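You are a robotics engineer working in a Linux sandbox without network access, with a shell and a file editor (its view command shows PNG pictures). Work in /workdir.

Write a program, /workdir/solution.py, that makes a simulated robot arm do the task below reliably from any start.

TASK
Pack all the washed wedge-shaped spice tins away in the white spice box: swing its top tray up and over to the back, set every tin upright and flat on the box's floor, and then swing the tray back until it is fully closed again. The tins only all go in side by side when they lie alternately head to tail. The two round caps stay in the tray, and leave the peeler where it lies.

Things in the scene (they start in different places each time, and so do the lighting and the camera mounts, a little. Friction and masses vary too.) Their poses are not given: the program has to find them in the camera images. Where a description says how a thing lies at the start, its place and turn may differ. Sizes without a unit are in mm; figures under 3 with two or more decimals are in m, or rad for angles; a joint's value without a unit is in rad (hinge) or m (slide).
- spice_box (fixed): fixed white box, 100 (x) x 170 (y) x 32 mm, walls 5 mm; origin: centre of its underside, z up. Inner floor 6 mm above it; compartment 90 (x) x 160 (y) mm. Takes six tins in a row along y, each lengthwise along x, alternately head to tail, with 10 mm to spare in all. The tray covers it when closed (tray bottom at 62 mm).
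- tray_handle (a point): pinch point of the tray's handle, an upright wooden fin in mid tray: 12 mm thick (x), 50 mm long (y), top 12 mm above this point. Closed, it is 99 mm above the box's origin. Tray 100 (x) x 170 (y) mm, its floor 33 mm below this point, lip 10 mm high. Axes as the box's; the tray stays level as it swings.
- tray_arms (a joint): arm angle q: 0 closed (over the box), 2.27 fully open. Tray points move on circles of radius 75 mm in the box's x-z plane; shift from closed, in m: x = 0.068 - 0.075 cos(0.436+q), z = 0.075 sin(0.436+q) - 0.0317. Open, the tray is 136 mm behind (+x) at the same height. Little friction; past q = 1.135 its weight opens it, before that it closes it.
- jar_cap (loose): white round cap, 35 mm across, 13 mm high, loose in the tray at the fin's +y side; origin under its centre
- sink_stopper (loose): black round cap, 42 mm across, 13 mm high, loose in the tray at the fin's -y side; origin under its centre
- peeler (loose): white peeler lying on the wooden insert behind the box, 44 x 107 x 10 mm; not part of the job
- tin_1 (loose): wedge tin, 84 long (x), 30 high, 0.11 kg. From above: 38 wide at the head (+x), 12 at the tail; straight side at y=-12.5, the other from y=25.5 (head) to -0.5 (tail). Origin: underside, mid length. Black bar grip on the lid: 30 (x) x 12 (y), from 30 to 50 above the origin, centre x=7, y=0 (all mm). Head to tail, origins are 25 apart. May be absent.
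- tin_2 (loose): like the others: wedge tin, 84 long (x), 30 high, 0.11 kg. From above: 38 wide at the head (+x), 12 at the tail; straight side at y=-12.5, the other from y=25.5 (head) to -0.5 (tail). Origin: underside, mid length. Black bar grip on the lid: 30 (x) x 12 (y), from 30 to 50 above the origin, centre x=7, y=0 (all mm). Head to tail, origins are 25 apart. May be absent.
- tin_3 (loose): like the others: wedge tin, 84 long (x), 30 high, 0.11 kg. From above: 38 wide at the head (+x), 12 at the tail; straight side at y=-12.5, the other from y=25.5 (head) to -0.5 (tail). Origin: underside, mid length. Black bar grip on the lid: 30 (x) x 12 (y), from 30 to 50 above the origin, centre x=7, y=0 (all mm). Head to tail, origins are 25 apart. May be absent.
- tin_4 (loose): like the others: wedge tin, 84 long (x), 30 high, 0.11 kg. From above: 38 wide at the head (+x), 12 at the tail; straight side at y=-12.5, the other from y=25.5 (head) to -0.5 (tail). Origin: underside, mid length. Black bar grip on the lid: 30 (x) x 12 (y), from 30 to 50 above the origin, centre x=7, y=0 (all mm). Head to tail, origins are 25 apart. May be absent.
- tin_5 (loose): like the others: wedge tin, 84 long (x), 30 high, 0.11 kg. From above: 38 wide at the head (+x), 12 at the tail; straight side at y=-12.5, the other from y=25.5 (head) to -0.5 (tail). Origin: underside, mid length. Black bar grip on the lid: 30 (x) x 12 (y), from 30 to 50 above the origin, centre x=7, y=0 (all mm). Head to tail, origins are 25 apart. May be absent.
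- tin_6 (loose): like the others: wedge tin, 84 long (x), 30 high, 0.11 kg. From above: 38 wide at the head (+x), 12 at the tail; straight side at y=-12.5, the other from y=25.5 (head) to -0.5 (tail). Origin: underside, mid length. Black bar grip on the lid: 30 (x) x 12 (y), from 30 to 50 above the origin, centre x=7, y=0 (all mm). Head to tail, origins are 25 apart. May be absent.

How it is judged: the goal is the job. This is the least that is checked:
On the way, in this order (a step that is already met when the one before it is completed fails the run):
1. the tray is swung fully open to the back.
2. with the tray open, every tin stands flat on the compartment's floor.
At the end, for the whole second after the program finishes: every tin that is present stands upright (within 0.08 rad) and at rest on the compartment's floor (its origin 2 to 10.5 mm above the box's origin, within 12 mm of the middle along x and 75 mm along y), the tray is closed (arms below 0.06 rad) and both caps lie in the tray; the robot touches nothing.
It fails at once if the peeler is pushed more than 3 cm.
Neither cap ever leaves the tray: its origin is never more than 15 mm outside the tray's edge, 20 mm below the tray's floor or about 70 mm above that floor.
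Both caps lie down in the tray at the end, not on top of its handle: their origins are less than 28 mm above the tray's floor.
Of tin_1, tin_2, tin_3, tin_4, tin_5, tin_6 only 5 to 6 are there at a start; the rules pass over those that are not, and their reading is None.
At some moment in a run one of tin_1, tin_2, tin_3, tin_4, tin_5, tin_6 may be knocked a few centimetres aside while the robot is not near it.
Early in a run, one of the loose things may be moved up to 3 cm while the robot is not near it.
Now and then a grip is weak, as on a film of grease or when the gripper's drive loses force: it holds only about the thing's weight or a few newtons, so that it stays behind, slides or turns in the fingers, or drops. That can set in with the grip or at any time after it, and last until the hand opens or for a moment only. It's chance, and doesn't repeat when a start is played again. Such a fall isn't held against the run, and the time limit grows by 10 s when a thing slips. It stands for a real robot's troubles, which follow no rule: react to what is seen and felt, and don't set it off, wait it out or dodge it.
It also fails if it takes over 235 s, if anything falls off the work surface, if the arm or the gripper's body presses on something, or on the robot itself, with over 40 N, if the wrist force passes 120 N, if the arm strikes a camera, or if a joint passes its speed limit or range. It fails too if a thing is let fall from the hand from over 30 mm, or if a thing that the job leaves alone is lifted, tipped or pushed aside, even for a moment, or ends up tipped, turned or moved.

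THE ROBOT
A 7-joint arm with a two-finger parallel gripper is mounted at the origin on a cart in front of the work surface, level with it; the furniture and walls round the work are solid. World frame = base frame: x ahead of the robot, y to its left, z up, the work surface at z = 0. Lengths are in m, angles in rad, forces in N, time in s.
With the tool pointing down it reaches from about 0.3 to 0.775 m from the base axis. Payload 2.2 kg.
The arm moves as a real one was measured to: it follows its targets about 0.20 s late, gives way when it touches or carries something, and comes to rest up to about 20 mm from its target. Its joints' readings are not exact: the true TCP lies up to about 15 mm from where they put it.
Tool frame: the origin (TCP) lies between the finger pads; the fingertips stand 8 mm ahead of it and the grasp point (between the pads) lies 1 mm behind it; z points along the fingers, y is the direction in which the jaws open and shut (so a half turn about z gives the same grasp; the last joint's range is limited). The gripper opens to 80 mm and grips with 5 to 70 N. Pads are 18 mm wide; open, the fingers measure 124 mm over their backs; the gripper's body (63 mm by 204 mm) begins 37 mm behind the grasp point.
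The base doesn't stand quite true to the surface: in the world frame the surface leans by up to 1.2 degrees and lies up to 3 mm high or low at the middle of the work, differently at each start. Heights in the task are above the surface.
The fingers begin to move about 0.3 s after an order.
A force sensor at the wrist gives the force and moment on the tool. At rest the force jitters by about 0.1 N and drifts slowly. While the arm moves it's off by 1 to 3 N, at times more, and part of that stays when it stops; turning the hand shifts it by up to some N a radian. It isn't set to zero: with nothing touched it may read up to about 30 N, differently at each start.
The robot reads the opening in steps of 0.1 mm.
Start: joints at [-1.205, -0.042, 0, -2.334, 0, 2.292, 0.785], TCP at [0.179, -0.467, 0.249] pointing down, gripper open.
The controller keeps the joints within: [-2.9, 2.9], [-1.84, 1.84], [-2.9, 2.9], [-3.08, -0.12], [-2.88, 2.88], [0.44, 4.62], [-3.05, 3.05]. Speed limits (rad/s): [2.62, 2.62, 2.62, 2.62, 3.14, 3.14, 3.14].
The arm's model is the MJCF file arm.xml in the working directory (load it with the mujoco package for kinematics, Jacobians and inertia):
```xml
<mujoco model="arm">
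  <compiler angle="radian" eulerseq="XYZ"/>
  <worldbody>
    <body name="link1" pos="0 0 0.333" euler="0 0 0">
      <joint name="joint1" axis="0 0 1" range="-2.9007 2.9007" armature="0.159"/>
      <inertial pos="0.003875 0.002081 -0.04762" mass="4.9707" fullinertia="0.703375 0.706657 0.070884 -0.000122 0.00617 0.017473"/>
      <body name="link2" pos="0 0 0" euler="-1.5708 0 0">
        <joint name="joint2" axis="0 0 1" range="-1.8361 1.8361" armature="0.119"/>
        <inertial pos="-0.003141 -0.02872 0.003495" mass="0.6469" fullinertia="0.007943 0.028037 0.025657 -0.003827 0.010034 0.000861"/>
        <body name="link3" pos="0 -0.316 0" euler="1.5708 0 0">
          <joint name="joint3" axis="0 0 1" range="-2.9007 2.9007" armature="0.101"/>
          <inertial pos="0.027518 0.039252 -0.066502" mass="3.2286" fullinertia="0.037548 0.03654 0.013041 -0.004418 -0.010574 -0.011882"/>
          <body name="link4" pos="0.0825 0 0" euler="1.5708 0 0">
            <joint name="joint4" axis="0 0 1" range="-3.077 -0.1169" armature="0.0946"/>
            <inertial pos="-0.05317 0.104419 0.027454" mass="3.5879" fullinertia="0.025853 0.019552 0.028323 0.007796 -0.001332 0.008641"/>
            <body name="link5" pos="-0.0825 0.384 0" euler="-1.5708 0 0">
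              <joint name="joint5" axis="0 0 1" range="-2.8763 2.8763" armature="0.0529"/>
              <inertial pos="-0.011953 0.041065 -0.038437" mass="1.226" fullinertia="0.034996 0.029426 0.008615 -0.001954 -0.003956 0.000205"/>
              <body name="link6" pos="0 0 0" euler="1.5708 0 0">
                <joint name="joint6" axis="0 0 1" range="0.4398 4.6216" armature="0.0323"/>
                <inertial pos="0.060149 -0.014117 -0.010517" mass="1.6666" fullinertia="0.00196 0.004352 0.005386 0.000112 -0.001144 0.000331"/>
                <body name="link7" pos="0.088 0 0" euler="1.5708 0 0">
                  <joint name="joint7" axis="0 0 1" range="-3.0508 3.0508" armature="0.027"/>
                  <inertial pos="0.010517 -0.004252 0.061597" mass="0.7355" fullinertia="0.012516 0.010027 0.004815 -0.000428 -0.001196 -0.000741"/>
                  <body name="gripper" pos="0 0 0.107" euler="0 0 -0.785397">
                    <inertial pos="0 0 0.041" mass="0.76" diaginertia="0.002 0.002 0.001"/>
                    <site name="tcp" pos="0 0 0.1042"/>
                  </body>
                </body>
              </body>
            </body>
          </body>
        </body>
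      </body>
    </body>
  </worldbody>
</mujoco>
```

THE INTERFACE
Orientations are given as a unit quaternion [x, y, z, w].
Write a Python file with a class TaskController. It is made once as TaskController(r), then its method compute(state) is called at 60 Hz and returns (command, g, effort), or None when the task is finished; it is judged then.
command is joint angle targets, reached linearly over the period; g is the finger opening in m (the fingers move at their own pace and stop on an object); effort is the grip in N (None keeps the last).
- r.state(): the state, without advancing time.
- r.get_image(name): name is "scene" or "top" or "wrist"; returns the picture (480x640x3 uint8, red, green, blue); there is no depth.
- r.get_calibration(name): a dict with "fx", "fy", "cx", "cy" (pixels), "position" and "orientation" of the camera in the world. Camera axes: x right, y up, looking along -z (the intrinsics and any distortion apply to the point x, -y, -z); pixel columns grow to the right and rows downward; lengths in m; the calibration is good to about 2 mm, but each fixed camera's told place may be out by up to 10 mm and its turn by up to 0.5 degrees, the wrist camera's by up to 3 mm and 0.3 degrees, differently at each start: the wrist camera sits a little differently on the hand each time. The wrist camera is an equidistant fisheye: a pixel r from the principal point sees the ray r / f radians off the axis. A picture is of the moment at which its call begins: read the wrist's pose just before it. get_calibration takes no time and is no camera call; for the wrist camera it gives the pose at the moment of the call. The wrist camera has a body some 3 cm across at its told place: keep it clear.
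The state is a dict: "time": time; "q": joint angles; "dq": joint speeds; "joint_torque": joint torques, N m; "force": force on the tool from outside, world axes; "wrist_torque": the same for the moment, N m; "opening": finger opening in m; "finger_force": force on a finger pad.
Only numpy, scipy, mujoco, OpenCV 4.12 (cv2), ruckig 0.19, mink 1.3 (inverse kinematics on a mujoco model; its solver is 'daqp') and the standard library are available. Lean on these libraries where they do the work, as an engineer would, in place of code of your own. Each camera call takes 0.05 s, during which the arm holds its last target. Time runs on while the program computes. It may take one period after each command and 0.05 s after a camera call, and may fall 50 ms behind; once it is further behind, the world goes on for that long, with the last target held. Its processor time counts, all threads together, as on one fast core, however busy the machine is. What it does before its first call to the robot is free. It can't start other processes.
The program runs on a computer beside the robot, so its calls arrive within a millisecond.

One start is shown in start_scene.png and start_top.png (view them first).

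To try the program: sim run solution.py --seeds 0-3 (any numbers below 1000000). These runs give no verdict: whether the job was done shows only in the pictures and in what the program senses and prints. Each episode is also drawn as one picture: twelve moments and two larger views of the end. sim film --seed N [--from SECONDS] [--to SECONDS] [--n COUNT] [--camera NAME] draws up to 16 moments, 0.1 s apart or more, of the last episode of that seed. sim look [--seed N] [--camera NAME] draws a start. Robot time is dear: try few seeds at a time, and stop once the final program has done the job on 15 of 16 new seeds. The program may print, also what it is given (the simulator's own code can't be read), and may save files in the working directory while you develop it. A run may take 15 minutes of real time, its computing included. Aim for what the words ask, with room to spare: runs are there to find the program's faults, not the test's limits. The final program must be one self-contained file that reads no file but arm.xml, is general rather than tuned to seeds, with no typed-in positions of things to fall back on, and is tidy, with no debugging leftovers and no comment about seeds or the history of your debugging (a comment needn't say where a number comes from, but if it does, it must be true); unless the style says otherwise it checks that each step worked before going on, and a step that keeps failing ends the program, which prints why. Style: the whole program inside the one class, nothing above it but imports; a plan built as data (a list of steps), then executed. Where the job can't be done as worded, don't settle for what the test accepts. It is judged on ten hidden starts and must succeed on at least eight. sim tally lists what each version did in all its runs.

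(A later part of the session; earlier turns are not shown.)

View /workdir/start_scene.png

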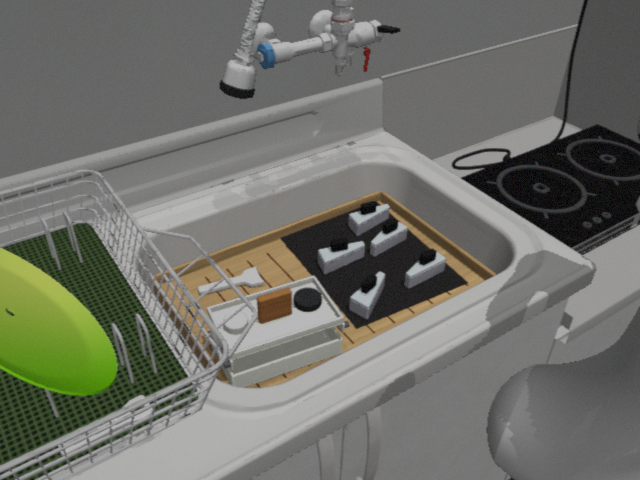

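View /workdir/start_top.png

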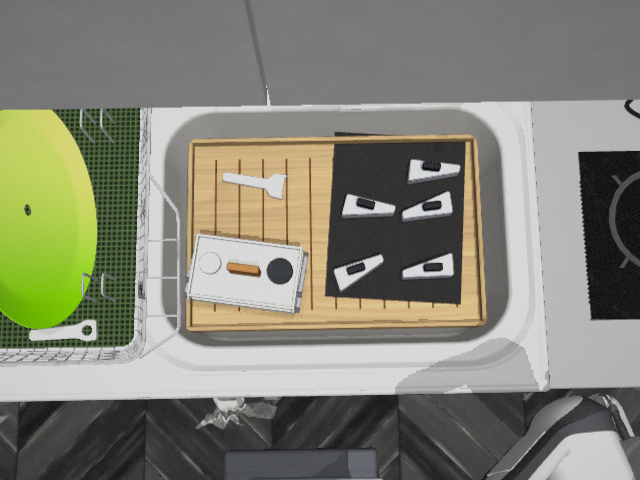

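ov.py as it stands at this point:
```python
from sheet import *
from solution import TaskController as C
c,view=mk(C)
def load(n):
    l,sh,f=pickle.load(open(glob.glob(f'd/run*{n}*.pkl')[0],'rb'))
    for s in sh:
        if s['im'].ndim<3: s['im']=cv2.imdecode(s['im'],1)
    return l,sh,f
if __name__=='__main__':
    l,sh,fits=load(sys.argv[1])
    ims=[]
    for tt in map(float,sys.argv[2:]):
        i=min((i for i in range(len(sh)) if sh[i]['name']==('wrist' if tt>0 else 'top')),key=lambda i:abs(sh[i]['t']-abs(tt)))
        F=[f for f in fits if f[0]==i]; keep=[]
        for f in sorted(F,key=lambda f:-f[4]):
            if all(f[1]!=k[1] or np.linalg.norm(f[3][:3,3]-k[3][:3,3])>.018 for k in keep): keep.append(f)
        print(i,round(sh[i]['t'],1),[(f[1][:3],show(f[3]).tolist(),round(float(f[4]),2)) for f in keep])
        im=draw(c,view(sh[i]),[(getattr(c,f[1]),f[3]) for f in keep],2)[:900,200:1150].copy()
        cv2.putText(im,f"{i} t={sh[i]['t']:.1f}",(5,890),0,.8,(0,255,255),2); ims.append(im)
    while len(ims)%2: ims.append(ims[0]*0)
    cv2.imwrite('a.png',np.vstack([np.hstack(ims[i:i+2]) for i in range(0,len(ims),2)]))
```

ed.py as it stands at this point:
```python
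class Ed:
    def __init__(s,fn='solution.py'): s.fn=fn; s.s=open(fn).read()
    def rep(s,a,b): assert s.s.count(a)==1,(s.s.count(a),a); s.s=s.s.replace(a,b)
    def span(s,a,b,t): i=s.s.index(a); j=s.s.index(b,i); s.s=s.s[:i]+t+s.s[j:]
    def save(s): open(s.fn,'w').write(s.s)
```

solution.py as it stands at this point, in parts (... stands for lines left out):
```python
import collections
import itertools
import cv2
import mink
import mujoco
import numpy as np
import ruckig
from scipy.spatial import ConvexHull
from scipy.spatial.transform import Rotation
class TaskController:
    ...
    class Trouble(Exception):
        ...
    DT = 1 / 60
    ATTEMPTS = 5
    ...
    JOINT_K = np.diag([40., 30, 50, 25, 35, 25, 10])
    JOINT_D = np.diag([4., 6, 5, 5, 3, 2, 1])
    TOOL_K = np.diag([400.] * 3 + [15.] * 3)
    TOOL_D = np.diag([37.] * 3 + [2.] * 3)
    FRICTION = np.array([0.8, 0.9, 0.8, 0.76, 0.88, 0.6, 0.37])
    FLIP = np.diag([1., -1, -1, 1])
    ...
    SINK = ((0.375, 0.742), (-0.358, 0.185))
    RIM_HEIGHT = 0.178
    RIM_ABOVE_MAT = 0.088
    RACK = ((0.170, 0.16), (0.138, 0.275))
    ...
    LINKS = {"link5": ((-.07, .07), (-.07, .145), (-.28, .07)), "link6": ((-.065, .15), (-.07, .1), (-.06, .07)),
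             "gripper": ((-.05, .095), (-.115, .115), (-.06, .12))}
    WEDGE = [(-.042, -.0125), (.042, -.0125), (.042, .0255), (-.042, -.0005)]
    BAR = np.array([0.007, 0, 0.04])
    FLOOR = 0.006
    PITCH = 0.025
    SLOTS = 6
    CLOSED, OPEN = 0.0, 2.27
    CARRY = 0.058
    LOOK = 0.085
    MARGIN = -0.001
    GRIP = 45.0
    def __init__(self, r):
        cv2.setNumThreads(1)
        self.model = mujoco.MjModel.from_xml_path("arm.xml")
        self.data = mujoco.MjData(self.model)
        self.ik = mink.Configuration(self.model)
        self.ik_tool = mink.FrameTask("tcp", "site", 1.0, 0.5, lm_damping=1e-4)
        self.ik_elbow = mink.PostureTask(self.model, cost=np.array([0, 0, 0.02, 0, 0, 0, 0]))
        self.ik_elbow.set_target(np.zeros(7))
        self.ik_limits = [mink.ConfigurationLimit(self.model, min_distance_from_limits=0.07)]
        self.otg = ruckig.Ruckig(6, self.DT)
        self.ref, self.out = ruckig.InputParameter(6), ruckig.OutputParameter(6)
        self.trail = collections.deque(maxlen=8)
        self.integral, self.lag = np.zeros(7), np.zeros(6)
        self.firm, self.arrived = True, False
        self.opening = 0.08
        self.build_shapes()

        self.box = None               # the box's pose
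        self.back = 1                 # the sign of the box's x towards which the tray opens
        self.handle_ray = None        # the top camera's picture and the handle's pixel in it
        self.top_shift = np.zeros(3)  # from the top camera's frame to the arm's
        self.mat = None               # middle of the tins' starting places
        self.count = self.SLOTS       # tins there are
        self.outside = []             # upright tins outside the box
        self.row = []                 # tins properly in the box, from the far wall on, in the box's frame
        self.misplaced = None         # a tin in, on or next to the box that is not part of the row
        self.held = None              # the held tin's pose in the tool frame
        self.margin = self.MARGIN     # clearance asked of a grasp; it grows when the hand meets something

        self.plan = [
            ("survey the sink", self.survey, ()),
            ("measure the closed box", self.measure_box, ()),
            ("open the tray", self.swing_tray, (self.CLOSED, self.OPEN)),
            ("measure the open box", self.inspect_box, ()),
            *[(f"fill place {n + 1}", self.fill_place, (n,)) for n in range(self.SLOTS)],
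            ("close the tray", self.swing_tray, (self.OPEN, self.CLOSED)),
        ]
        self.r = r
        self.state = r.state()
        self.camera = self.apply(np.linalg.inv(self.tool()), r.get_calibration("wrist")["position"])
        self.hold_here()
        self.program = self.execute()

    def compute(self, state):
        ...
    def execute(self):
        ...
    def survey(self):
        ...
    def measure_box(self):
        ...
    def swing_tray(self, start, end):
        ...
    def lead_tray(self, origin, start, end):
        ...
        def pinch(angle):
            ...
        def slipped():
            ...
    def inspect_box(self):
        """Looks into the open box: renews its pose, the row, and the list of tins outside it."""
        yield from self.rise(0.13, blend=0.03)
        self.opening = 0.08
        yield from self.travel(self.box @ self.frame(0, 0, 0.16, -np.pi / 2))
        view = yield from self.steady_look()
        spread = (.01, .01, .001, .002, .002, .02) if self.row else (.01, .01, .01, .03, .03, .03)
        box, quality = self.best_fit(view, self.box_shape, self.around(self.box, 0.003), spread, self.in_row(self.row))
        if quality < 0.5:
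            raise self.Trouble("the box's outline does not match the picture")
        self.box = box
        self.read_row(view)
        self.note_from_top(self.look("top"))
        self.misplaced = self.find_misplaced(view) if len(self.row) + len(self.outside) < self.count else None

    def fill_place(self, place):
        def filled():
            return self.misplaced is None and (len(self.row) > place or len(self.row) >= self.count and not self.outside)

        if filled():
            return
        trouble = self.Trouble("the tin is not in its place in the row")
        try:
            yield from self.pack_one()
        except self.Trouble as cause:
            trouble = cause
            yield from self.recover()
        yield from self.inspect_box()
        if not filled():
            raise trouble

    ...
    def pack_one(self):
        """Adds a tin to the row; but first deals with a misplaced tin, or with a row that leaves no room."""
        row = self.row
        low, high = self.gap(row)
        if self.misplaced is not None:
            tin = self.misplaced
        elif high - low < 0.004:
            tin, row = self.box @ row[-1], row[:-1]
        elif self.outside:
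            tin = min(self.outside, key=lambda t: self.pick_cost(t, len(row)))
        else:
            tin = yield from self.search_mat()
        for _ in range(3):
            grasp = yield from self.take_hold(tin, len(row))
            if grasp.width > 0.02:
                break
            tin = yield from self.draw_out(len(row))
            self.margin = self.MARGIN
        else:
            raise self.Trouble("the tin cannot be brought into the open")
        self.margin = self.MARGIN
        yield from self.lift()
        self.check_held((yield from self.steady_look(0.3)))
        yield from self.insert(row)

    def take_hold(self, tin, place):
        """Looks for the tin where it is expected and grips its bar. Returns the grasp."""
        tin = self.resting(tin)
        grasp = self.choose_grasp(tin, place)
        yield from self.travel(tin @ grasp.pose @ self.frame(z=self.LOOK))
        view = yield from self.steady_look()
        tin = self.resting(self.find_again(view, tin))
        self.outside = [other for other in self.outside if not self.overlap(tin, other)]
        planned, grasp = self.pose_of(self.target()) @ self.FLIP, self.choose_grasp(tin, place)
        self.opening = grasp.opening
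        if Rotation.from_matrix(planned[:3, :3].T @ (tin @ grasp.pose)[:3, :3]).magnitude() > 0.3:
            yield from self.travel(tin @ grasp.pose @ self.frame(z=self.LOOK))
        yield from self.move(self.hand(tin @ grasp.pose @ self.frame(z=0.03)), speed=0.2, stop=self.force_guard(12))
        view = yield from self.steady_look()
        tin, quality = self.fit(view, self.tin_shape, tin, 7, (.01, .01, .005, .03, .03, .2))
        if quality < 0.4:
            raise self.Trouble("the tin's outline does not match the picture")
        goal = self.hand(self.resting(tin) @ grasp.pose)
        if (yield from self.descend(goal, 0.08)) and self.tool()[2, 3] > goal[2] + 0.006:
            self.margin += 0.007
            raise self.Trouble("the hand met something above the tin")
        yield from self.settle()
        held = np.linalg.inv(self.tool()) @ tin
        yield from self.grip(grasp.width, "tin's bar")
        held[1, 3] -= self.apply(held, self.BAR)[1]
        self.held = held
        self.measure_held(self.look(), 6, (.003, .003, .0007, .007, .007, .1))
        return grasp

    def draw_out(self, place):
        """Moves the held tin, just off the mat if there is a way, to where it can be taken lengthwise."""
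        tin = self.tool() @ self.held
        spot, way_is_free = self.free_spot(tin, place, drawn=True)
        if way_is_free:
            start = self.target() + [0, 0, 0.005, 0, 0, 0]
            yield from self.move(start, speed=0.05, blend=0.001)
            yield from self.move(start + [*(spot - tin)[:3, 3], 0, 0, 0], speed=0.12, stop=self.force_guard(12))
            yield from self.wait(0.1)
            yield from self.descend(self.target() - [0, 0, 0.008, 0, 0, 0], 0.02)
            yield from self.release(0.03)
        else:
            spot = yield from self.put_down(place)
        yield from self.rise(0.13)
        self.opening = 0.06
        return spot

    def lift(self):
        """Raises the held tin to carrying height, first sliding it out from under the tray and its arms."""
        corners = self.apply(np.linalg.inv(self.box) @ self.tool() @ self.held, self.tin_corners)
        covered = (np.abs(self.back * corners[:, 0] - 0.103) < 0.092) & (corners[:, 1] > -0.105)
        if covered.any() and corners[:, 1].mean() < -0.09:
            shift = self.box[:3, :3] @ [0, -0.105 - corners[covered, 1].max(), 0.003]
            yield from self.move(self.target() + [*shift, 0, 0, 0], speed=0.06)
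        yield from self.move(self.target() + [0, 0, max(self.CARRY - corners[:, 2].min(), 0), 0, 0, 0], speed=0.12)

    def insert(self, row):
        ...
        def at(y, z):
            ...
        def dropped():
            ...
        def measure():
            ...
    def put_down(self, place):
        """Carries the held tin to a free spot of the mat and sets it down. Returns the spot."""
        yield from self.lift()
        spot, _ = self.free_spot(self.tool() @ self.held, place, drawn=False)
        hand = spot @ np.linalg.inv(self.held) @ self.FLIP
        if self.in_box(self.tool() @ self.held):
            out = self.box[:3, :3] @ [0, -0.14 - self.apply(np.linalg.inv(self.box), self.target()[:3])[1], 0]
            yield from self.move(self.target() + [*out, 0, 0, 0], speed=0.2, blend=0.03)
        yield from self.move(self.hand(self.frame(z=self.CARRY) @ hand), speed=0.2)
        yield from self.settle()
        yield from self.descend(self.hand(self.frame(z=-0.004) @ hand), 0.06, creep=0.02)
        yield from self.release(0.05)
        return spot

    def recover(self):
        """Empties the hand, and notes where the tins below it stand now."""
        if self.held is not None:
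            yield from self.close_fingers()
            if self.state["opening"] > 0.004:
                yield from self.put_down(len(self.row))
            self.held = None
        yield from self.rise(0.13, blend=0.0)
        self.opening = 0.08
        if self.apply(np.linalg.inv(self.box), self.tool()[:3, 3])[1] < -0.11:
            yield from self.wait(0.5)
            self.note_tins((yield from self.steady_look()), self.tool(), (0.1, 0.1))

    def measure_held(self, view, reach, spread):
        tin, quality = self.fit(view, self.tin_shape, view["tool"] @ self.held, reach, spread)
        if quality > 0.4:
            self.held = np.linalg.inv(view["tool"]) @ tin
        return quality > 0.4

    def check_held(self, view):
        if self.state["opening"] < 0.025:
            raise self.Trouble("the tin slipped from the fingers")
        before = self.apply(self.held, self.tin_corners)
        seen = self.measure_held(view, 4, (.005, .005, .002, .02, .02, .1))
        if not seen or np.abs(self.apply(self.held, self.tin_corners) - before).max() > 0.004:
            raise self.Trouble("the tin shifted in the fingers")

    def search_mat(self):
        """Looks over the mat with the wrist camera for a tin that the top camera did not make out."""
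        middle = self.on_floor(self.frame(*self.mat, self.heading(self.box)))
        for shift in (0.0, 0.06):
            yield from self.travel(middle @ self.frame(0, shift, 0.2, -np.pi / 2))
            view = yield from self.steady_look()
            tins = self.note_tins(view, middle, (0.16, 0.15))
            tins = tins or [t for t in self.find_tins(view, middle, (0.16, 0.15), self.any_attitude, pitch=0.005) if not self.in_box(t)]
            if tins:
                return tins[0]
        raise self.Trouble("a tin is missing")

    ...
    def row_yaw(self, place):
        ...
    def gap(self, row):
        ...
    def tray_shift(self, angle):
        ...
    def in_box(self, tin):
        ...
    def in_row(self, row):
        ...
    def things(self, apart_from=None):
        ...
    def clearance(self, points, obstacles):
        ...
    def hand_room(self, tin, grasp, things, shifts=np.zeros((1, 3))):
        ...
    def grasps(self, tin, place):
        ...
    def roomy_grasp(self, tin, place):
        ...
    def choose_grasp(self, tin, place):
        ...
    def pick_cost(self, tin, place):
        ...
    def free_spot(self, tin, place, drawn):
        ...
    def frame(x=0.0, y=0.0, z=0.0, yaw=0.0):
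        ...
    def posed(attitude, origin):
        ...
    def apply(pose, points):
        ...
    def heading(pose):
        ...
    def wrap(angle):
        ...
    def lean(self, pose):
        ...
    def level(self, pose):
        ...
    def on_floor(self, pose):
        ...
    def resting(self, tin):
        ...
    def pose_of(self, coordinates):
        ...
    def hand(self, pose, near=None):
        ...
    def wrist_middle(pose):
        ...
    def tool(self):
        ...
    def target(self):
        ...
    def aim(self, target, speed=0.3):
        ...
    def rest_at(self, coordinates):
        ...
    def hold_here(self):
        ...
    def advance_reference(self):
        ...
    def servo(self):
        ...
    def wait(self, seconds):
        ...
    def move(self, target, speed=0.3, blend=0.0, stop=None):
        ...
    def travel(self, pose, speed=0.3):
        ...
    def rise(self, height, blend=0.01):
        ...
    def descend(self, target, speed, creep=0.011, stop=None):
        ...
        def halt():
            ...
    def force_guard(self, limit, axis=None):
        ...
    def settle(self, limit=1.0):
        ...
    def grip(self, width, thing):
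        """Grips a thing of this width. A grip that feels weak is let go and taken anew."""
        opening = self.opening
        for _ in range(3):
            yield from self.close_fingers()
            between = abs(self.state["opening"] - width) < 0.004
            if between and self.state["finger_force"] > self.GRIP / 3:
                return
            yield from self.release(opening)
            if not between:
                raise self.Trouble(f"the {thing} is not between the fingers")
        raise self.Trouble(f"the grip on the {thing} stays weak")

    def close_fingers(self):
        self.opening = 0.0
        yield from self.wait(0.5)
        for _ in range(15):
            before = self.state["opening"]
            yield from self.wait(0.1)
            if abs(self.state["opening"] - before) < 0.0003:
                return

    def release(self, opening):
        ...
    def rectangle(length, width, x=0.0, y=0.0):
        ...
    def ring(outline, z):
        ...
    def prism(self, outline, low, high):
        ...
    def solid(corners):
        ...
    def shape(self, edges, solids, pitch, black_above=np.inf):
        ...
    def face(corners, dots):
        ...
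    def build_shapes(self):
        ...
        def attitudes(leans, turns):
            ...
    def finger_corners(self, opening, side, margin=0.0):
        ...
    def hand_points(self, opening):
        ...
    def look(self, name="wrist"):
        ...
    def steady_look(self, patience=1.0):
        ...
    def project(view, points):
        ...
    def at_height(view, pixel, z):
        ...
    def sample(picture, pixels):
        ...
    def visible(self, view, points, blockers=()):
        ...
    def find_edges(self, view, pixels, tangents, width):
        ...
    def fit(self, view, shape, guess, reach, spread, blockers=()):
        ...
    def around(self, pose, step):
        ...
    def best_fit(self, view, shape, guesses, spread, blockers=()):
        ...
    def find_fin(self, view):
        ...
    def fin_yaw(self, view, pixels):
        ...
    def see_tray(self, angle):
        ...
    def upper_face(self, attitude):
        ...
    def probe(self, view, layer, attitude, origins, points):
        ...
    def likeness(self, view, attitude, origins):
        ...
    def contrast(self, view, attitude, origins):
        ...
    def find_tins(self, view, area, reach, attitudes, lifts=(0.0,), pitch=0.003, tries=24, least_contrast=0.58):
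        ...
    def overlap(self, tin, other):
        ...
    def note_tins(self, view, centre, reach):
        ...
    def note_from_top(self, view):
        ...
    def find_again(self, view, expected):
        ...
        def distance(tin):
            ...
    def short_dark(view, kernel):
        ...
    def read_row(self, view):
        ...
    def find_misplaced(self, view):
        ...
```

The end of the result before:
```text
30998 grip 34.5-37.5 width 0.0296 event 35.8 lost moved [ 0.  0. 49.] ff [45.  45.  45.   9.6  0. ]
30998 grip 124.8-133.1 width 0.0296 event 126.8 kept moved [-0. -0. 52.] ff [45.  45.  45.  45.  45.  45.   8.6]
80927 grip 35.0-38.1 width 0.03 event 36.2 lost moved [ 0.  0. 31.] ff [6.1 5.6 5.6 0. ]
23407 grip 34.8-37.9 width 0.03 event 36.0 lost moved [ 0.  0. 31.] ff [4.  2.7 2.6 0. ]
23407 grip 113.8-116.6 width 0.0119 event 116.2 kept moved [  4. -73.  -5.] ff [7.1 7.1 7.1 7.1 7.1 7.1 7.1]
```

```bash
cd /workdir; python - <<'E'
from ov import *
for n,a,b in (('80927',35.3,36.4),('23407',35.1,36.2),('30998',34.9,36),('23407',114.1,115.4),('30998',126.5,127.3)):
    l,sh,f=load(n); print(n,[(round(x[0]['time'],2),round(float(x[0]['finger_force']),1),round(x[1][2]*1000)) for x in l if a<x[0]['time']<b][::3])
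E
```

```text
80927 [(35.31, 0.0, 134), (35.36, 0.0, 134), (35.41, 0.0, 134), (35.46, 0.0, 134), (35.51, 0.0, 134), (35.56, 0.7, 134), (35.61, 45.0, 134), (35.66, 45.0, 134), (35.71, 45.0, 134), (35.81, 6.6, 134), (35.86, 5.7, 135), (35.91, 5.6, 137), (35.96, 5.6, 140), (36.01, 5.6, 144), (36.06, 5.6, 150), (36.11, 5.6, 156), (36.16, 5.6, 162), (36.21, 0.0, 168), (36.26, 0.0, 173), (36.31, 0.0, 179), (36.36, 0.0, 183)]
23407 [(35.11, 0.0, 137), (35.16, 0.0, 137), (35.21, 0.0, 137), (35.26, 0.0, 137), (35.31, 0.0, 137), (35.36, 44.6, 137), (35.41, 45.0, 137), (35.46, 45.0, 137), (35.51, 45.0, 137), (35.61, 4.0, 137), (35.66, 2.8, 138), (35.71, 2.7, 140), (35.76, 2.7, 144), (35.81, 2.7, 148), (35.86, 2.7, 154), (35.91, 2.7, 160), (35.96, 0.0, 166), (36.01, 0.0, 172), (36.06, 0.0, 178), (36.11, 0.0, 183), (36.16, 0.0, 186)]
30998 [(34.92, 0.0, 132), (34.97, 0.0, 132), (35.02, 0.3, 132), (35.07, 45.0, 132), (35.12, 45.0, 132), (35.17, 45.0, 132), (35.27, 45.0, 132), (35.32, 45.0, 132), (35.37, 45.0, 133), (35.42, 45.0, 136), (35.47, 45.0, 140), (35.52, 45.0, 145), (35.57, 45.0, 151), (35.62, 45.0, 157), (35.67, 33.7, 163), (35.72, 11.3, 169), (35.77, 9.8, 175), (35.82, 0.0, 180), (35.87, 0.0, 183), (35.92, 0.0, 185), (35.97, 0.0, 186)]
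23407 [(114.11, 0.0, 136), (114.16, 0.0, 136), (114.21, 0.0, 136), (114.26, 0.0, 136), (114.31, 0.0, 136), (114.36, 45.0, 136), (114.41, 45.0, 136), (114.46, 45.0, 136), (114.63, 7.2, 136), (114.68, 7.2, 136), (114.73, 7.1, 138), (114.78, 7.1, 139), (114.83, 7.1, 140), (114.88, 7.1, 141), (114.93, 7.1, 140), (114.98, 7.1, 140), (115.03, 7.1, 140), (115.08, 7.1, 140), (115.13, 7.1, 139), (115.18, 7.1, 139), (115.23, 7.1, 139), (115.28, 7.1, 138), (115.33, 7.1, 138), (115.38, 7.1, 138)]
30998 [(126.52, 45.0, 188), (126.57, 45.0, 188), (126.62, 45.0, 188), (126.67, 45.0, 188), (126.72, 45.0, 188), (126.77, 33.7, 188), (126.87, 45.0, 188), (126.92, 45.0, 188), (126.97, 45.0, 188), (127.02, 45.0, 188), (127.07, 45.0, 188), (127.12, 45.0, 188), (127.17, 45.0, 188), (127.22, 45.0, 188), (127.27, 45.0, 188)]
```

```bash
cd /workdir; python - <<'E'
from ed import *
e=Ed()
e.rep('''        yield from self.lift()
        self.check_held((yield from self.steady_look(0.3)))
''','''        if (yield from self.lift(stop=self.grip_is_weak)):
            raise self.Trouble("the grip on the tin went weak")
        if self.check_held((yield from self.steady_look(0.3))) > 0.004:
            raise self.Trouble("the tin slid in the fingers")
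''')
e.rep("    def lift(self):","    def lift(self, stop=None):")
e.rep('''        yield from self.move(self.target() + [0, 0, max(self.CARRY - corners[:, 2].min(), 0), 0, 0, 0], speed=0.12)
''','''        return (yield from self.move(self.target() + [0, 0, max(self.CARRY - corners[:, 2].min(), 0), 0, 0, 0], 0.12, stop=stop))
''')
e.span("    def measure_held(","    def search_mat(",'''    def check_held(self, view):
        """Measures the held tin anew. Returns how far it has moved in the fingers."""
        if self.state["opening"] < 0.025:
            raise self.Trouble("the tin slipped from the fingers")
        before, spread = view["tool"] @ self.held, (.005, .005, .002, .02, .02, .1)
        tin, quality = self.fit(view, self.tin_shape, before, 4, spread)
        if quality < 0.55:
            tin, quality = self.best_fit(view, self.tin_shape, [before @ self.frame(z=-0.003 * n) for n in range(4)], spread)
        if quality < 0.42 or tin[:3, 2] @ before[:3, 2] < np.cos(0.1):
            raise self.Trouble("the tin turned in the fingers")
        self.held = np.linalg.inv(view["tool"]) @ tin
        return np.abs(self.apply(tin, self.tin_corners) - self.apply(before, self.tin_corners)).max()

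''')
e.rep('''        self.held = held
        self.measure_held(self.look(), 6, (.003, .003, .0007, .007, .007, .1))
''','''        view = self.look()
        tin, quality = self.fit(view, self.tin_shape, view["tool"] @ held, 6, (.003, .003, .0007, .007, .007, .1))
        self.held = np.linalg.inv(view["tool"]) @ tin if quality > 0.4 else held
''')
e.rep('''            if between and self.state["finger_force"] > self.GRIP / 3:''','''            if between and not self.grip_is_weak():''')
e.rep('''    def close_fingers(self):''','''    def grip_is_weak(self):
        return self.state["finger_force"] < self.GRIP / 3

    def close_fingers(self):''')
e.span("    def recover(self):","        self.opening = 0.08\n        if self.apply",'''    def recover(self):
        """Empties the hand, and notes where the tins below it stand now."""
        if self.held is not None:
            yield from self.close_fingers()
            tin = self.tool() @ self.held
            rest = self.on_floor(tin)
            if self.state["opening"] < 0.004:
                self.held = None
            elif self.in_box(tin) or tin[2, 3] > rest[2, 3] + 0.04:
                yield from self.put_down(len(self.row))
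            else:
                yield from self.descend(self.target() + [0, 0, rest[2, 3] - tin[2, 3] - 0.003, 0, 0, 0], 0.06)
                yield from self.release(0.05)
        yield from self.rise(0.13, blend=0.0)
''')
e.rep('''        yield from self.move(self.hand(tin @ grasp.pose @ self.frame(z=0.03)), speed=0.2, stop=self.force_guard(12))
''','''        if (yield from self.move(self.hand(tin @ grasp.pose @ self.frame(z=0.03)), speed=0.2, stop=self.force_guard(12))):
            raise self.obstructed()
''')
e.rep('''            self.margin += 0.007
            raise self.Trouble("the hand met something above the tin")''','''            raise self.obstructed()''')
e.rep('''    def draw_out(self''','''    def obstructed(self):
        self.margin += 0.007
        return self.Trouble("the hand met something above the tin")

    def draw_out(self''')
e.rep('''        if filled():
            return
        trouble = self.Trouble("the tin is not in its place in the row")
''','''        if not self.inspected:
            yield from self.inspect_box()
        if filled():
            return
        self.inspected = False
        trouble = self.Trouble("the tin is not in its place in the row")
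''')
e.rep("< self.count else None\n","< self.count else None\n        self.inspected = True\n")
e.rep("        self.held = None              #","        self.inspected = False        # whether the three above are up to date\n        self.held = None              #")
e.save()
E
cat -n solution.py | sed -n 1,560p
```

```text
     1	import collections
     2	import itertools
     3	
     4	import cv2
     5	import mink
     6	import mujoco
     7	import numpy as np
     8	import ruckig
     9	from scipy.spatial import ConvexHull
    10	from scipy.spatial.transform import Rotation
    11	
    12	
    13	class TaskController:
    14	    """Opens the spice box's tray, packs the tins head to tail and closes the tray again.
    15	
    16	    Things are found by colour and then measured by fitting their edges in the wrist camera's picture.
    17	    A tin is held by the two ends of its bar, which keeps the fingers clear of its neighbours' bars. It
    18	    is lowered into the near half of the box and pushes the row on towards the far wall, so that the hand
    19	    never has to go to the end of the sink. A tin that stands too close to something for this grasp is
    20	    first drawn out into the open.
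    21	
    22	    Poses are 4x4 matrices in the frame that the joint readings give. The box's frame is turned so that
    23	    the tins come from its -y side. Motions are generators that yield once a control period.
    24	    """
    25	
    26	    class Trouble(Exception):
    27	        """A step did not work; the message says why."""
    28	
    29	    Grasp = collections.namedtuple("Grasp", "pose opening width clearance", defaults=[0.0])
    30	
    31	    DT = 1 / 60
    32	    ATTEMPTS = 5
    33	
    34	    # The arm's own servo, as identified from its torques.
    35	    JOINT_K = np.diag([40., 30, 50, 25, 35, 25, 10])
    36	    JOINT_D = np.diag([4., 6, 5, 5, 3, 2, 1])
    37	    TOOL_K = np.diag([400.] * 3 + [15.] * 3)
    38	    TOOL_D = np.diag([37.] * 3 + [2.] * 3)
    39	    FRICTION = np.array([0.8, 0.9, 0.8, 0.76, 0.88, 0.6, 0.37])
    40	    FLIP = np.diag([1., -1, -1, 1])
    41	
    42	    # Furniture to keep clear of: the sink's opening (x range, y range), its rim, and the dish rack's
    43	    # basket and overhanging handle (nearest y, lowest z).
    44	    SINK = ((0.375, 0.742), (-0.358, 0.185))
    45	    RIM_HEIGHT = 0.178
    46	    RIM_ABOVE_MAT = 0.088
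    47	    RACK = ((0.170, 0.16), (0.138, 0.275))
    48	
    49	    # Boxes round the links that can hide tins from the top camera.
    50	    LINKS = {"link5": ((-.07, .07), (-.07, .145), (-.28, .07)), "link6": ((-.065, .15), (-.07, .1), (-.06, .07)),
    51	             "gripper": ((-.05, .095), (-.115, .115), (-.06, .12))}
    52	
    53	    WEDGE = [(-.042, -.0125), (.042, -.0125), (.042, .0255), (-.042, -.0005)]
    54	    BAR = np.array([0.007, 0, 0.04])
    55	    FLOOR = 0.006
    56	    PITCH = 0.025
    57	    SLOTS = 6
    58	    CLOSED, OPEN = 0.0, 2.27
    59	    CARRY = 0.058
    60	    LOOK = 0.085
    61	    MARGIN = -0.001
    62	    GRIP = 45.0
    63	
    64	    def __init__(self, r):
    65	        cv2.setNumThreads(1)
    66	        self.model = mujoco.MjModel.from_xml_path("arm.xml")
    67	        self.data = mujoco.MjData(self.model)
    68	        self.ik = mink.Configuration(self.model)
    69	        self.ik_tool = mink.FrameTask("tcp", "site", 1.0, 0.5, lm_damping=1e-4)
    70	        self.ik_elbow = mink.PostureTask(self.model, cost=np.array([0, 0, 0.02, 0, 0, 0, 0]))
    71	        self.ik_elbow.set_target(np.zeros(7))
    72	        self.ik_limits = [mink.ConfigurationLimit(self.model, min_distance_from_limits=0.07)]
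    73	        self.otg = ruckig.Ruckig(6, self.DT)
    74	        self.ref, self.out = ruckig.InputParameter(6), ruckig.OutputParameter(6)
    75	        self.trail = collections.deque(maxlen=8)
    76	        self.integral, self.lag = np.zeros(7), np.zeros(6)
    77	        self.firm, self.arrived = True, False
    78	        self.opening = 0.08
    79	        self.build_shapes()
    80	
    81	        self.box = None               # the box's pose
    82	        self.back = 1                 # the sign of the box's x towards which the tray opens
    83	        self.handle_ray = None        # the top camera's picture and the handle's pixel in it
    84	        self.top_shift = np.zeros(3)  # from the top camera's frame to the arm's
    85	        self.mat = None               # middle of the tins' starting places
    86	        self.count = self.SLOTS       # tins there are
    87	        self.outside = []             # upright tins outside the box
    88	        self.row = []                 # tins properly in the box, from the far wall on, in the box's frame
    89	        self.misplaced = None         # a tin in, on or next to the box that is not part of the row
    90	        self.inspected = False        # whether the three above are up to date
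    91	        self.held = None              # the held tin's pose in the tool frame
    92	        self.margin = self.MARGIN     # clearance asked of a grasp; it grows when the hand meets something
    93	
    94	        self.plan = [
    95	            ("survey the sink", self.survey, ()),
    96	            ("measure the closed box", self.measure_box, ()),
    97	            ("open the tray", self.swing_tray, (self.CLOSED, self.OPEN)),
    98	            ("measure the open box", self.inspect_box, ()),
    99	            *[(f"fill place {n + 1}", self.fill_place, (n,)) for n in range(self.SLOTS)],
   100	            ("close the tray", self.swing_tray, (self.OPEN, self.CLOSED)),
   101	        ]
   102	        self.r = r
   103	        self.state = r.state()
   104	        self.camera = self.apply(np.linalg.inv(self.tool()), r.get_calibration("wrist")["position"])
   105	        self.hold_here()
   106	        self.program = self.execute()
   107	
   108	    def compute(self, state):
   109	        self.state = state
   110	        try:
   111	            next(self.program)
   112	        except StopIteration:
   113	            return None
   114	        return self.servo(), self.opening, self.GRIP
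   115	
   116	    def execute(self):
   117	        """Runs the plan. Each step checks its own result and raises Trouble if it did not work."""
   118	        for name, step, arguments in self.plan:
   119	            for attempt in range(1, self.ATTEMPTS + 1):
   120	                try:
   121	                    yield from step(*arguments)
   122	                    break
   123	                except self.Trouble as trouble:
   124	                    print(f"{self.state['time']:.1f} s, {name}: {trouble}")
   125	                    if attempt == self.ATTEMPTS:
   126	                        print(f"Stopped: could not {name} in {attempt} attempts: {trouble}")
   127	                        return
   128	        print(f"Done: {len(self.row)} tins packed and the tray closed")
   129	
   130	    # ------------------------------------------------------------------ steps
   131	
   132	    def survey(self):
   133	        """Finds the box and the tins roughly, while the arm is still out of the top camera's way."""
   134	        yield from self.wait(0.1)
   135	        view = self.look("top")
   136	        fin = self.find_fin(view)
   137	        self.handle_ray = view, fin.mean(axis=0)
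   138	        x, y, _ = self.at_height(*self.handle_ray, self.RIM_HEIGHT)
   139	        self.back = 1 if y > np.mean(self.SINK[1]) else -1
   140	        self.box = self.frame(x, y, self.RIM_HEIGHT - self.RIM_ABOVE_MAT, self.fin_yaw(view, fin) + np.pi * (self.back < 0))
   141	        self.outside = []
   142	        self.note_from_top(view)
   143	        if not self.SLOTS - 2 <= len(self.outside) <= self.SLOTS:
   144	            raise self.Trouble(f"{len(self.outside)} tins seen")
   145	        self.count = max(len(self.outside), self.SLOTS - 1)
   146	
   147	    def measure_box(self):
   148	        """Measures the box by its tray, and brings what the top camera sees into the arm's frame."""
   149	        above = self.box @ self.frame(0, -0.01, 0.2, -np.pi / 2)
   150	        yield from self.rise(0.2, blend=0.025)
   151	        yield from self.move(self.hand(above), speed=0.35)
   152	        view = yield from self.steady_look()
   153	        fin = self.find_fin(view).mean(axis=0)
   154	        guesses = [self.frame(*self.at_height(view, fin, self.RIM_HEIGHT + dz), self.heading(self.box)) @ self.frame(0, dy, -0.092)
   155	                   for dz in np.arange(-0.03, 0.031, 0.01) for dy in (-0.004, 0, 0.004)]
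   156	        box, quality = self.best_fit(view, self.tray_shape, guesses, spread=(.02, .02, .02, .04, .04, .3))
   157	        if quality < 0.6:
   158	            raise self.Trouble("the tray's outline does not match the picture")
   159	        handle = self.apply(box, [0, 0, 0.1])
   160	        self.box, self.top_shift = box, handle - self.at_height(*self.handle_ray, handle[2])
   161	        self.outside = [self.on_floor(self.frame(*self.top_shift) @ tin) for tin in self.outside]
   162	        self.mat = np.mean([tin[:3, 3] for tin in self.outside], axis=0)
   163	
   164	    def swing_tray(self, start, end):
   165	        tray = yield from self.see_tray(start)
   166	        if tray is None:
   167	            if (yield from self.see_tray(end)) is None:
   168	                raise self.Trouble("the tray is at neither end of its swing")
   169	            return
   170	        trouble = self.Trouble("the tray did not reach the end of its swing")
   171	        try:
   172	            yield from self.lead_tray(tray @ np.linalg.inv(self.tray_shift(start)), start, end)
   173	        except self.Trouble as cause:
   174	            trouble = cause
   175	        self.hold_here()
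   176	        yield from self.release(0.04)
   177	        self.firm = True
   178	        yield from self.rise(0.155)
   179	        if (yield from self.see_tray(end)) is None:
   180	            raise trouble
   181	
   182	    def lead_tray(self, origin, start, end):
   183	        """Pinches the handle and leads it along its arc with a yielding arm, slowly onto the stop."""
   184	        def pinch(angle):
   185	            return self.hand(origin @ self.tray_shift(angle) @ self.frame(0, 0, 0.098, -np.pi / 2))
   186	
   187	        def slipped():
   188	            return self.state["opening"] < 0.007
   189	
   190	        if (yield from self.move(pinch(start), speed=0.08, stop=self.force_guard(8))):
   191	            raise self.Trouble("the fingers met something above the handle")
   192	        yield from self.settle()
   193	        self.firm = False
   194	        yield from self.grip(0.012, "handle")
   195	        angles = np.linspace(start, end + np.copysign(0.04, end - start), 40)[1:]
   196	        for to_go, angle in reversed(list(enumerate(angles[::-1]))):
   197	            speed = min(0.06, 0.012 + 0.006 * to_go)
   198	            if (yield from self.move(pinch(angle), speed, blend=0.16 * speed * (to_go > 0), stop=slipped)):
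   199	                raise self.Trouble("the handle slipped from the fingers")
   200	        yield from self.wait(0.4)
   201	
   202	    def inspect_box(self):
   203	        """Looks into the open box: renews its pose, the row, and the list of tins outside it."""
   204	        yield from self.rise(0.13, blend=0.03)
   205	        self.opening = 0.08
   206	        yield from self.travel(self.box @ self.frame(0, 0, 0.16, -np.pi / 2))
   207	        view = yield from self.steady_look()
   208	        spread = (.01, .01, .001, .002, .002, .02) if self.row else (.01, .01, .01, .03, .03, .03)
   209	        box, quality = self.best_fit(view, self.box_shape, self.around(self.box, 0.003), spread, self.in_row(self.row))
   210	        if quality < 0.5:
   211	            raise self.Trouble("the box's outline does not match the picture")
   212	        self.box = box
   213	        self.read_row(view)
   214	        self.note_from_top(self.look("top"))
   215	        self.misplaced = self.find_misplaced(view) if len(self.row) + len(self.outside) < self.count else None
   216	        self.inspected = True
   217	
   218	    def fill_place(self, place):
   219	        def filled():
   220	            return self.misplaced is None and (len(self.row) > place or len(self.row) >= self.count and not self.outside)
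   221	
   222	        if not self.inspected:
   223	            yield from self.inspect_box()
   224	        if filled():
   225	            return
   226	        self.inspected = False
   227	        trouble = self.Trouble("the tin is not in its place in the row")
   228	        try:
   229	            yield from self.pack_one()
   230	        except self.Trouble as cause:
   231	            trouble = cause
   232	            yield from self.recover()
   233	        yield from self.inspect_box()
   234	        if not filled():
   235	            raise trouble
   236	
   237	    # ------------------------------------------------------------------ handling a tin
   238	
   239	    def pack_one(self):
   240	        """Adds a tin to the row; but first deals with a misplaced tin, or with a row that leaves no room."""
   241	        row = self.row
   242	        low, high = self.gap(row)
   243	        if self.misplaced is not None:
   244	            tin = self.misplaced
   245	        elif high - low < 0.004:
   246	            tin, row = self.box @ row[-1], row[:-1]
   247	        elif self.outside:
   248	            tin = min(self.outside, key=lambda t: self.pick_cost(t, len(row)))
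   249	        else:
   250	            tin = yield from self.search_mat()
   251	        for _ in range(3):
   252	            grasp = yield from self.take_hold(tin, len(row))
   253	            if grasp.width > 0.02:
   254	                break
   255	            tin = yield from self.draw_out(len(row))
   256	            self.margin = self.MARGIN
   257	        else:
   258	            raise self.Trouble("the tin cannot be brought into the open")
   259	        self.margin = self.MARGIN
   260	        if (yield from self.lift(stop=self.grip_is_weak)):
   261	            raise self.Trouble("the grip on the tin went weak")
   262	        if self.check_held((yield from self.steady_look(0.3))) > 0.004:
   263	            raise self.Trouble("the tin slid in the fingers")
   264	        yield from self.insert(row)
   265	
   266	    def take_hold(self, tin, place):
   267	        """Looks for the tin where it is expected and grips its bar. Returns the grasp."""
   268	        tin = self.resting(tin)
   269	        grasp = self.choose_grasp(tin, place)
   270	        yield from self.travel(tin @ grasp.pose @ self.frame(z=self.LOOK))
   271	        view = yield from self.steady_look()
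   272	        tin = self.resting(self.find_again(view, tin))
   273	        self.outside = [other for other in self.outside if not self.overlap(tin, other)]
   274	        planned, grasp = self.pose_of(self.target()) @ self.FLIP, self.choose_grasp(tin, place)
   275	        self.opening = grasp.opening
   276	        if Rotation.from_matrix(planned[:3, :3].T @ (tin @ grasp.pose)[:3, :3]).magnitude() > 0.3:
   277	            yield from self.travel(tin @ grasp.pose @ self.frame(z=self.LOOK))
< truncated lines 278-319 >
...lg.inv(self.box) @ self.tool() @ self.held, self.tin_corners)
   320	        covered = (np.abs(self.back * corners[:, 0] - 0.103) < 0.092) & (corners[:, 1] > -0.105)
   321	        if covered.any() and corners[:, 1].mean() < -0.09:
   322	            shift = self.box[:3, :3] @ [0, -0.105 - corners[covered, 1].max(), 0.003]
   323	            yield from self.move(self.target() + [*shift, 0, 0, 0], speed=0.06)
   324	        return (yield from self.move(self.target() + [0, 0, max(self.CARRY - corners[:, 2].min(), 0), 0, 0, 0], 0.12, stop=stop))
   325	
   326	    def insert(self, row):
   327	        """Carries the held tin to the box, lowers it beside the row and pushes the row on."""
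   328	        place = len(row)
   329	        low, high = self.gap(row)
   330	        front = min(0.0675 - self.PITCH * place, -0.0075)
   331	        entry = max(high - 0.010, (low + high) / 2) if row else front
   332	
   333	        def at(y, z):
   334	            return self.hand(self.box @ self.frame(0, y, z, self.row_yaw(place)) @ np.linalg.inv(self.held) @ self.FLIP)
   335	
   336	        def dropped():
   337	            return self.state["opening"] < 0.025
   338	
   339	        def measure():
   340	            view = yield from self.steady_look()
   341	            self.check_held(view)
   342	            blockers = self.in_row(row) + [(view["tool"] @ self.held, self.tin_shape["solids"])]
   343	            box, quality = self.best_fit(view, self.box_shape, self.around(self.box, 0.003), (.01, .01, .001, .001, .001, .01), blockers)
   344	            if quality > 0.4:
   345	                self.box = box
   346	
   347	        side = self.apply(np.linalg.inv(self.box), self.tool()[:3, 3])[1]
   348	        if side < -0.09:
   349	            yield from self.move(at(np.clip(side, -0.17, -0.14), self.CARRY), speed=0.22, blend=0.03)
   350	        yield from self.move(at(entry, self.CARRY), speed=0.22)
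   351	        yield from measure()
   352	        if (yield from self.move(at(entry, 0.040), speed=0.06, stop=self.force_guard(5))):
   353	            raise self.Trouble("the tin met something above the box")
   354	        before = self.box
   355	        yield from measure()
   356	        yield from self.move(at(entry, 0.039), speed=0.06)
   357	        # The arm's errors make the box seem to drift as the hand comes down; allow for the rest of the way.
   358	        self.box = self.frame(*1.5 * np.clip((self.box - before)[:2, 3], -0.001, 0.001)) @ self.box
   359	        yield from self.descend(at(entry, self.FLOOR - 0.003), 0.05, stop=dropped)
   360	        bottom = (np.linalg.inv(self.box) @ self.tool() @ self.held)[2, 3]
   361	        if dropped():
   362	            raise self.Trouble("the tin slipped from the fingers")
   363	        if bottom > self.FLOOR + 0.007:
   364	            raise self.Trouble("the tin met something on its way down")
   365	        if 0 < place < self.SLOTS - 1:
   366	            skim = max(bottom, self.FLOOR) + 0.001
   367	            yield from self.move(at(entry, skim), speed=0.05)
   368	            yield from self.wait(0.15)
   369	            blocked = self.force_guard(8, self.box[:3, 1])
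   370	            if not (yield from self.move(at(front - 0.004, skim), speed=0.04, blend=0.003, stop=blocked)):
   371	                yield from self.move(at(front + 0.001, skim), speed=0.012, stop=blocked)
   372	            yield from self.wait(0.15)
   373	            self.hold_here()
   374	        yield from self.release(0.048)
   375	
   376	    def put_down(self, place):
   377	        """Carries the held tin to a free spot of the mat and sets it down. Returns the spot."""
   378	        yield from self.lift()
   379	        spot, _ = self.free_spot(self.tool() @ self.held, place, drawn=False)
   380	        hand = spot @ np.linalg.inv(self.held) @ self.FLIP
   381	        if self.in_box(self.tool() @ self.held):
   382	            out = self.box[:3, :3] @ [0, -0.14 - self.apply(np.linalg.inv(self.box), self.target()[:3])[1], 0]
   383	            yield from self.move(self.target() + [*out, 0, 0, 0], speed=0.2, blend=0.03)
   384	        yield from self.move(self.hand(self.frame(z=self.CARRY) @ hand), speed=0.2)
   385	        yield from self.settle()
   386	        yield from self.descend(self.hand(self.frame(z=-0.004) @ hand), 0.06, creep=0.02)
   387	        yield from self.release(0.05)
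   388	        return spot
   389	
   390	    def recover(self):
   391	        """Empties the hand, and notes where the tins below it stand now."""
   392	        if self.held is not None:
   393	            yield from self.close_fingers()
   394	            tin = self.tool() @ self.held
   395	            rest = self.on_floor(tin)
   396	            if self.state["opening"] < 0.004:
   397	                self.held = None
   398	            elif self.in_box(tin) or tin[2, 3] > rest[2, 3] + 0.04:
   399	                yield from self.put_down(len(self.row))
   400	            else:
   401	                yield from self.descend(self.target() + [0, 0, rest[2, 3] - tin[2, 3] - 0.003, 0, 0, 0], 0.06)
   402	                yield from self.release(0.05)
   403	        yield from self.rise(0.13, blend=0.0)
   404	        self.opening = 0.08
   405	        if self.apply(np.linalg.inv(self.box), self.tool()[:3, 3])[1] < -0.11:
   406	            yield from self.wait(0.5)
   407	            self.note_tins((yield from self.steady_look()), self.tool(), (0.1, 0.1))
   408	
   409	    def check_held(self, view):
   410	        """Measures the held tin anew. Returns how far it has moved in the fingers."""
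   411	        if self.state["opening"] < 0.025:
   412	            raise self.Trouble("the tin slipped from the fingers")
   413	        before, spread = view["tool"] @ self.held, (.005, .005, .002, .02, .02, .1)
   414	        tin, quality = self.fit(view, self.tin_shape, before, 4, spread)
   415	        if quality < 0.55:
   416	            tin, quality = self.best_fit(view, self.tin_shape, [before @ self.frame(z=-0.003 * n) for n in range(4)], spread)
   417	        if quality < 0.42 or tin[:3, 2] @ before[:3, 2] < np.cos(0.1):
   418	            raise self.Trouble("the tin turned in the fingers")
   419	        self.held = np.linalg.inv(view["tool"]) @ tin
   420	        return np.abs(self.apply(tin, self.tin_corners) - self.apply(before, self.tin_corners)).max()
   421	
   422	    def search_mat(self):
   423	        """Looks over the mat with the wrist camera for a tin that the top camera did not make out."""
   424	        middle = self.on_floor(self.frame(*self.mat, self.heading(self.box)))
   425	        for shift in (0.0, 0.06):
   426	            yield from self.travel(middle @ self.frame(0, shift, 0.2, -np.pi / 2))
   427	            view = yield from self.steady_look()
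   428	            tins = self.note_tins(view, middle, (0.16, 0.15))
   429	            tins = tins or [t for t in self.find_tins(view, middle, (0.16, 0.15), self.any_attitude, pitch=0.005) if not self.in_box(t)]
   430	            if tins:
   431	                return tins[0]
   432	        raise self.Trouble("a tin is missing")
   433	
   434	    # ------------------------------------------------------------------ planning
   435	
   436	    def row_yaw(self, place):
   437	        """The first tin has its straight side to the far wall; the others follow head to tail."""
   438	        return np.pi * (place % 2 == 0)
   439	
   440	    def gap(self, row):
   441	        """The range of y in which the next tin's origin fits between the near wall and the row."""
   442	        outline = self.apply(self.frame(yaw=self.row_yaw(len(row))), self.tin_corners[:4])
   443	        low = -0.08 - outline[:, 1].min()
   444	        if not row:
   445	            return low, 0.08 - outline[:, 1].max()
   446	        facing = [[0, 1], [3, 2]][len(row) % 2]
   447	        ours, theirs = outline[facing], self.apply(row[-1], self.tin_corners[facing])
   448	        return low, np.min(np.polyval(np.polyfit(theirs[:, 0], theirs[:, 1], 1), ours[:, 0]) - ours[:, 1])
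   449	
   450	    def tray_shift(self, angle):
   451	        return self.frame(self.back * (0.068 - 0.075 * np.cos(0.436 + angle)), 0, 0.075 * np.sin(0.436 + angle) - 0.0317)
   452	
   453	    def in_box(self, tin):
   454	        return np.all(np.abs(self.apply(np.linalg.inv(self.box) @ tin, self.BAR)[:2]) < (0.05, 0.085))
   455	
   456	    def in_row(self, row):
   457	        return [(self.box @ tin, self.tin_shape["solids"]) for tin in row]
   458	
   459	    def things(self, apart_from=None):
   460	        """The box with its open tray, and the tins, as (pose, solids)."""
   461	        tins = self.in_row(self.row) + [(tin, self.tin_shape["solids"]) for tin in self.outside]
   462	        tins = [tin for tin in tins if apart_from is None or not self.overlap(apart_from, tin[0])]
   463	        return tins + [(self.box @ self.frame(yaw=np.pi * (self.back < 0)), self.open_box)]
   464	
   465	    def clearance(self, points, obstacles):
   466	        """The least distance from each set of points to the obstacles; negative if one is inside."""
   467	        return np.min([(self.apply(np.linalg.inv(pose), points) @ planes[:, :3].T + planes[:, 3]).max(axis=-1).min(axis=-1)
   468	                       for pose, solids in obstacles for planes in solids], axis=0)
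   469	
   470	    def hand_room(self, tin, grasp, things, shifts=np.zeros((1, 3))):
   471	        """The hand's clearance at a grasp and on its way there, for each shift of the tin."""
   472	        hand = tin @ grasp.pose @ self.FLIP
   473	        points = self.apply(hand, self.hand_points(grasp.opening)) + shifts[:, None]
   474	        floor = self.box[:3, 3] if self.in_box(tin) else self.apply(tin, self.tin_corners[:4]).mean(axis=0)
   475	        sink = self.level(self.frame(*floor)) @ self.frame(-floor[0], -floor[1])
   476	        swept = np.concatenate([points - d * hand[:3, 2] for d in np.linspace(0, self.LOOK, 5)], axis=1)
   477	        return np.minimum(self.clearance(points, things + [(sink, self.sink)]), self.clearance(swept, [(np.eye(4), self.rack)]))
   478	
   479	    def grasps(self, tin, place):
   480	        """The grasps for a tin, best first, with z pointing up out of the hand.
   481	
   482	        The lengthwise ones leave the camera on the box's near side when the tin is turned into its place.
   483	        Those across the bar, with the hand upright or leaning, only serve to draw a tin out.
   484	        """
   485	        for height, opening in ((0.046, 0.05), (0.0505, 0.044)):
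   486	            yield self.Grasp(self.frame(self.BAR[0], 0, height, self.row_yaw(place) - np.pi / 2), opening, 0.030)
   487	        nearest = np.pi * (np.sin(self.heading(tin) - self.heading(self.box)) > 0)
   488	        for rock, height, yaw, lean in itertools.product((0, 0.14, -0.14), (0.046, 0.0505), (nearest, nearest + np.pi),
   489	                                                         (0, 0.25, -0.25, 0.45, -0.45)):
   490	            leaning = self.posed(Rotation.from_euler("XY", (rock, lean)).as_matrix(), 0)
   491	            yield self.Grasp(self.frame(self.BAR[0], 0, height, yaw) @ leaning, 0.032, 0.012)
   492	
   493	    def roomy_grasp(self, tin, place):
   494	        """The first grasp that leaves the hand room, or else the roomiest."""
   495	        things, rated = self.things(apart_from=tin), []
   496	        for grasp in self.grasps(tin, place):
   497	            rated.append(grasp._replace(clearance=self.hand_room(tin, grasp, things)[0]))
   498	            if rated[-1].clearance > self.margin:
   499	                break
   500	        return max(rated, key=lambda grasp: grasp.clearance)
   501	
   502	    def choose_grasp(self, tin, place):
   503	        if self.lean(tin) > 0.7:
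   504	            raise self.Trouble("a tin lies on its side, and this program cannot stand it up")
   505	        grasp = self.roomy_grasp(tin, place)
   506	        if grasp.clearance < -0.012:
   507	            raise self.Trouble("there is no room for the hand at the tin")
   508	        return grasp
   509	
   510	    def pick_cost(self, tin, place):
   511	        """Tins near the box's entrance go first, so that few are passed over; awkward ones go last."""
   512	        grasp, entrance = self.roomy_grasp(tin, place), self.box @ self.frame(0, -0.15, 0, -np.pi / 2)
   513	        lengthwise = tin @ next(self.grasps(tin, place)).pose
   514	        turn = abs(np.subtract(*(self.hand(pose, self.wrist_middle(pose))[3] for pose in (lengthwise, entrance))))
   515	        awkward = (grasp.width < 0.02) + (grasp.clearance < self.margin)
   516	        return np.linalg.norm((tin - entrance)[:2, 3]) + 0.1 * turn + awkward
   517	
   518	    def free_spot(self, tin, place, drawn):
   519	        """The nearest spot on the mat with room for the tin and a lengthwise grasp, and whether it has all that.
   520	
   521	        If the tin is to be drawn there, the straight way must be free too.
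   522	        """
   523	        tin = self.on_floor(tin)
   524	        spots = self.mat[:2] + np.array(list(itertools.product(np.linspace(-0.1, 0.1, 15), np.linspace(-0.07, 0.07, 11))))
   525	        shifts = np.array([self.on_floor(self.frame(*spot))[:3, 3] for spot in spots]) - tin[:3, 3]
   526	        things, outline = self.things(), self.apply(tin, self.tin_shape["points"][::5])
   527	        lack = np.minimum(self.clearance(outline + shifts[:, None], things) - 0.008,
   528	                          self.hand_room(tin, next(self.grasps(tin, place)), things, shifts) - 0.004)
   529	        if drawn:
   530	            in_the_way = things[:-1] + [(self.box, self.box_shape["solids"])]
   531	            for part in np.linspace(0.2, 0.9, 8):
   532	                lack = np.minimum(lack, self.clearance(outline + part * shifts[:, None], in_the_way) + 0.001)
   533	        best = np.argmax(np.minimum(lack, 0) - 0.005 * np.linalg.norm(shifts, axis=1))
   534	        return self.frame(*shifts[best]) @ tin, lack[best] > -0.001
   535	
   536	    # ------------------------------------------------------------------ poses
   537	
   538	    @staticmethod
   539	    def frame(x=0.0, y=0.0, z=0.0, yaw=0.0):
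   540	        c, s = np.cos(yaw), np.sin(yaw)
   541	        return np.array([[c, -s, 0, x], [s, c, 0, y], [0, 0, 1, z], [0, 0, 0, 1.]])
   542	
   543	    @staticmethod
   544	    def posed(attitude, origin):
   545	        pose = np.eye(4)
   546	        pose[:3, :3], pose[:3, 3] = attitude, origin
   547	        return pose
   548	
   549	    @staticmethod
   550	    def apply(pose, points):
   551	        return np.asarray(points) @ pose[:3, :3].T + pose[:3, 3]
   552	
   553	    @staticmethod
   554	    def heading(pose):
   555	        return np.arctan2(pose[1, 0], pose[0, 0])
   556	
   557	    @staticmethod
   558	    def wrap(angle):
   559	        return (angle + np.pi) % (2 * np.pi) - np.pi
   560
```

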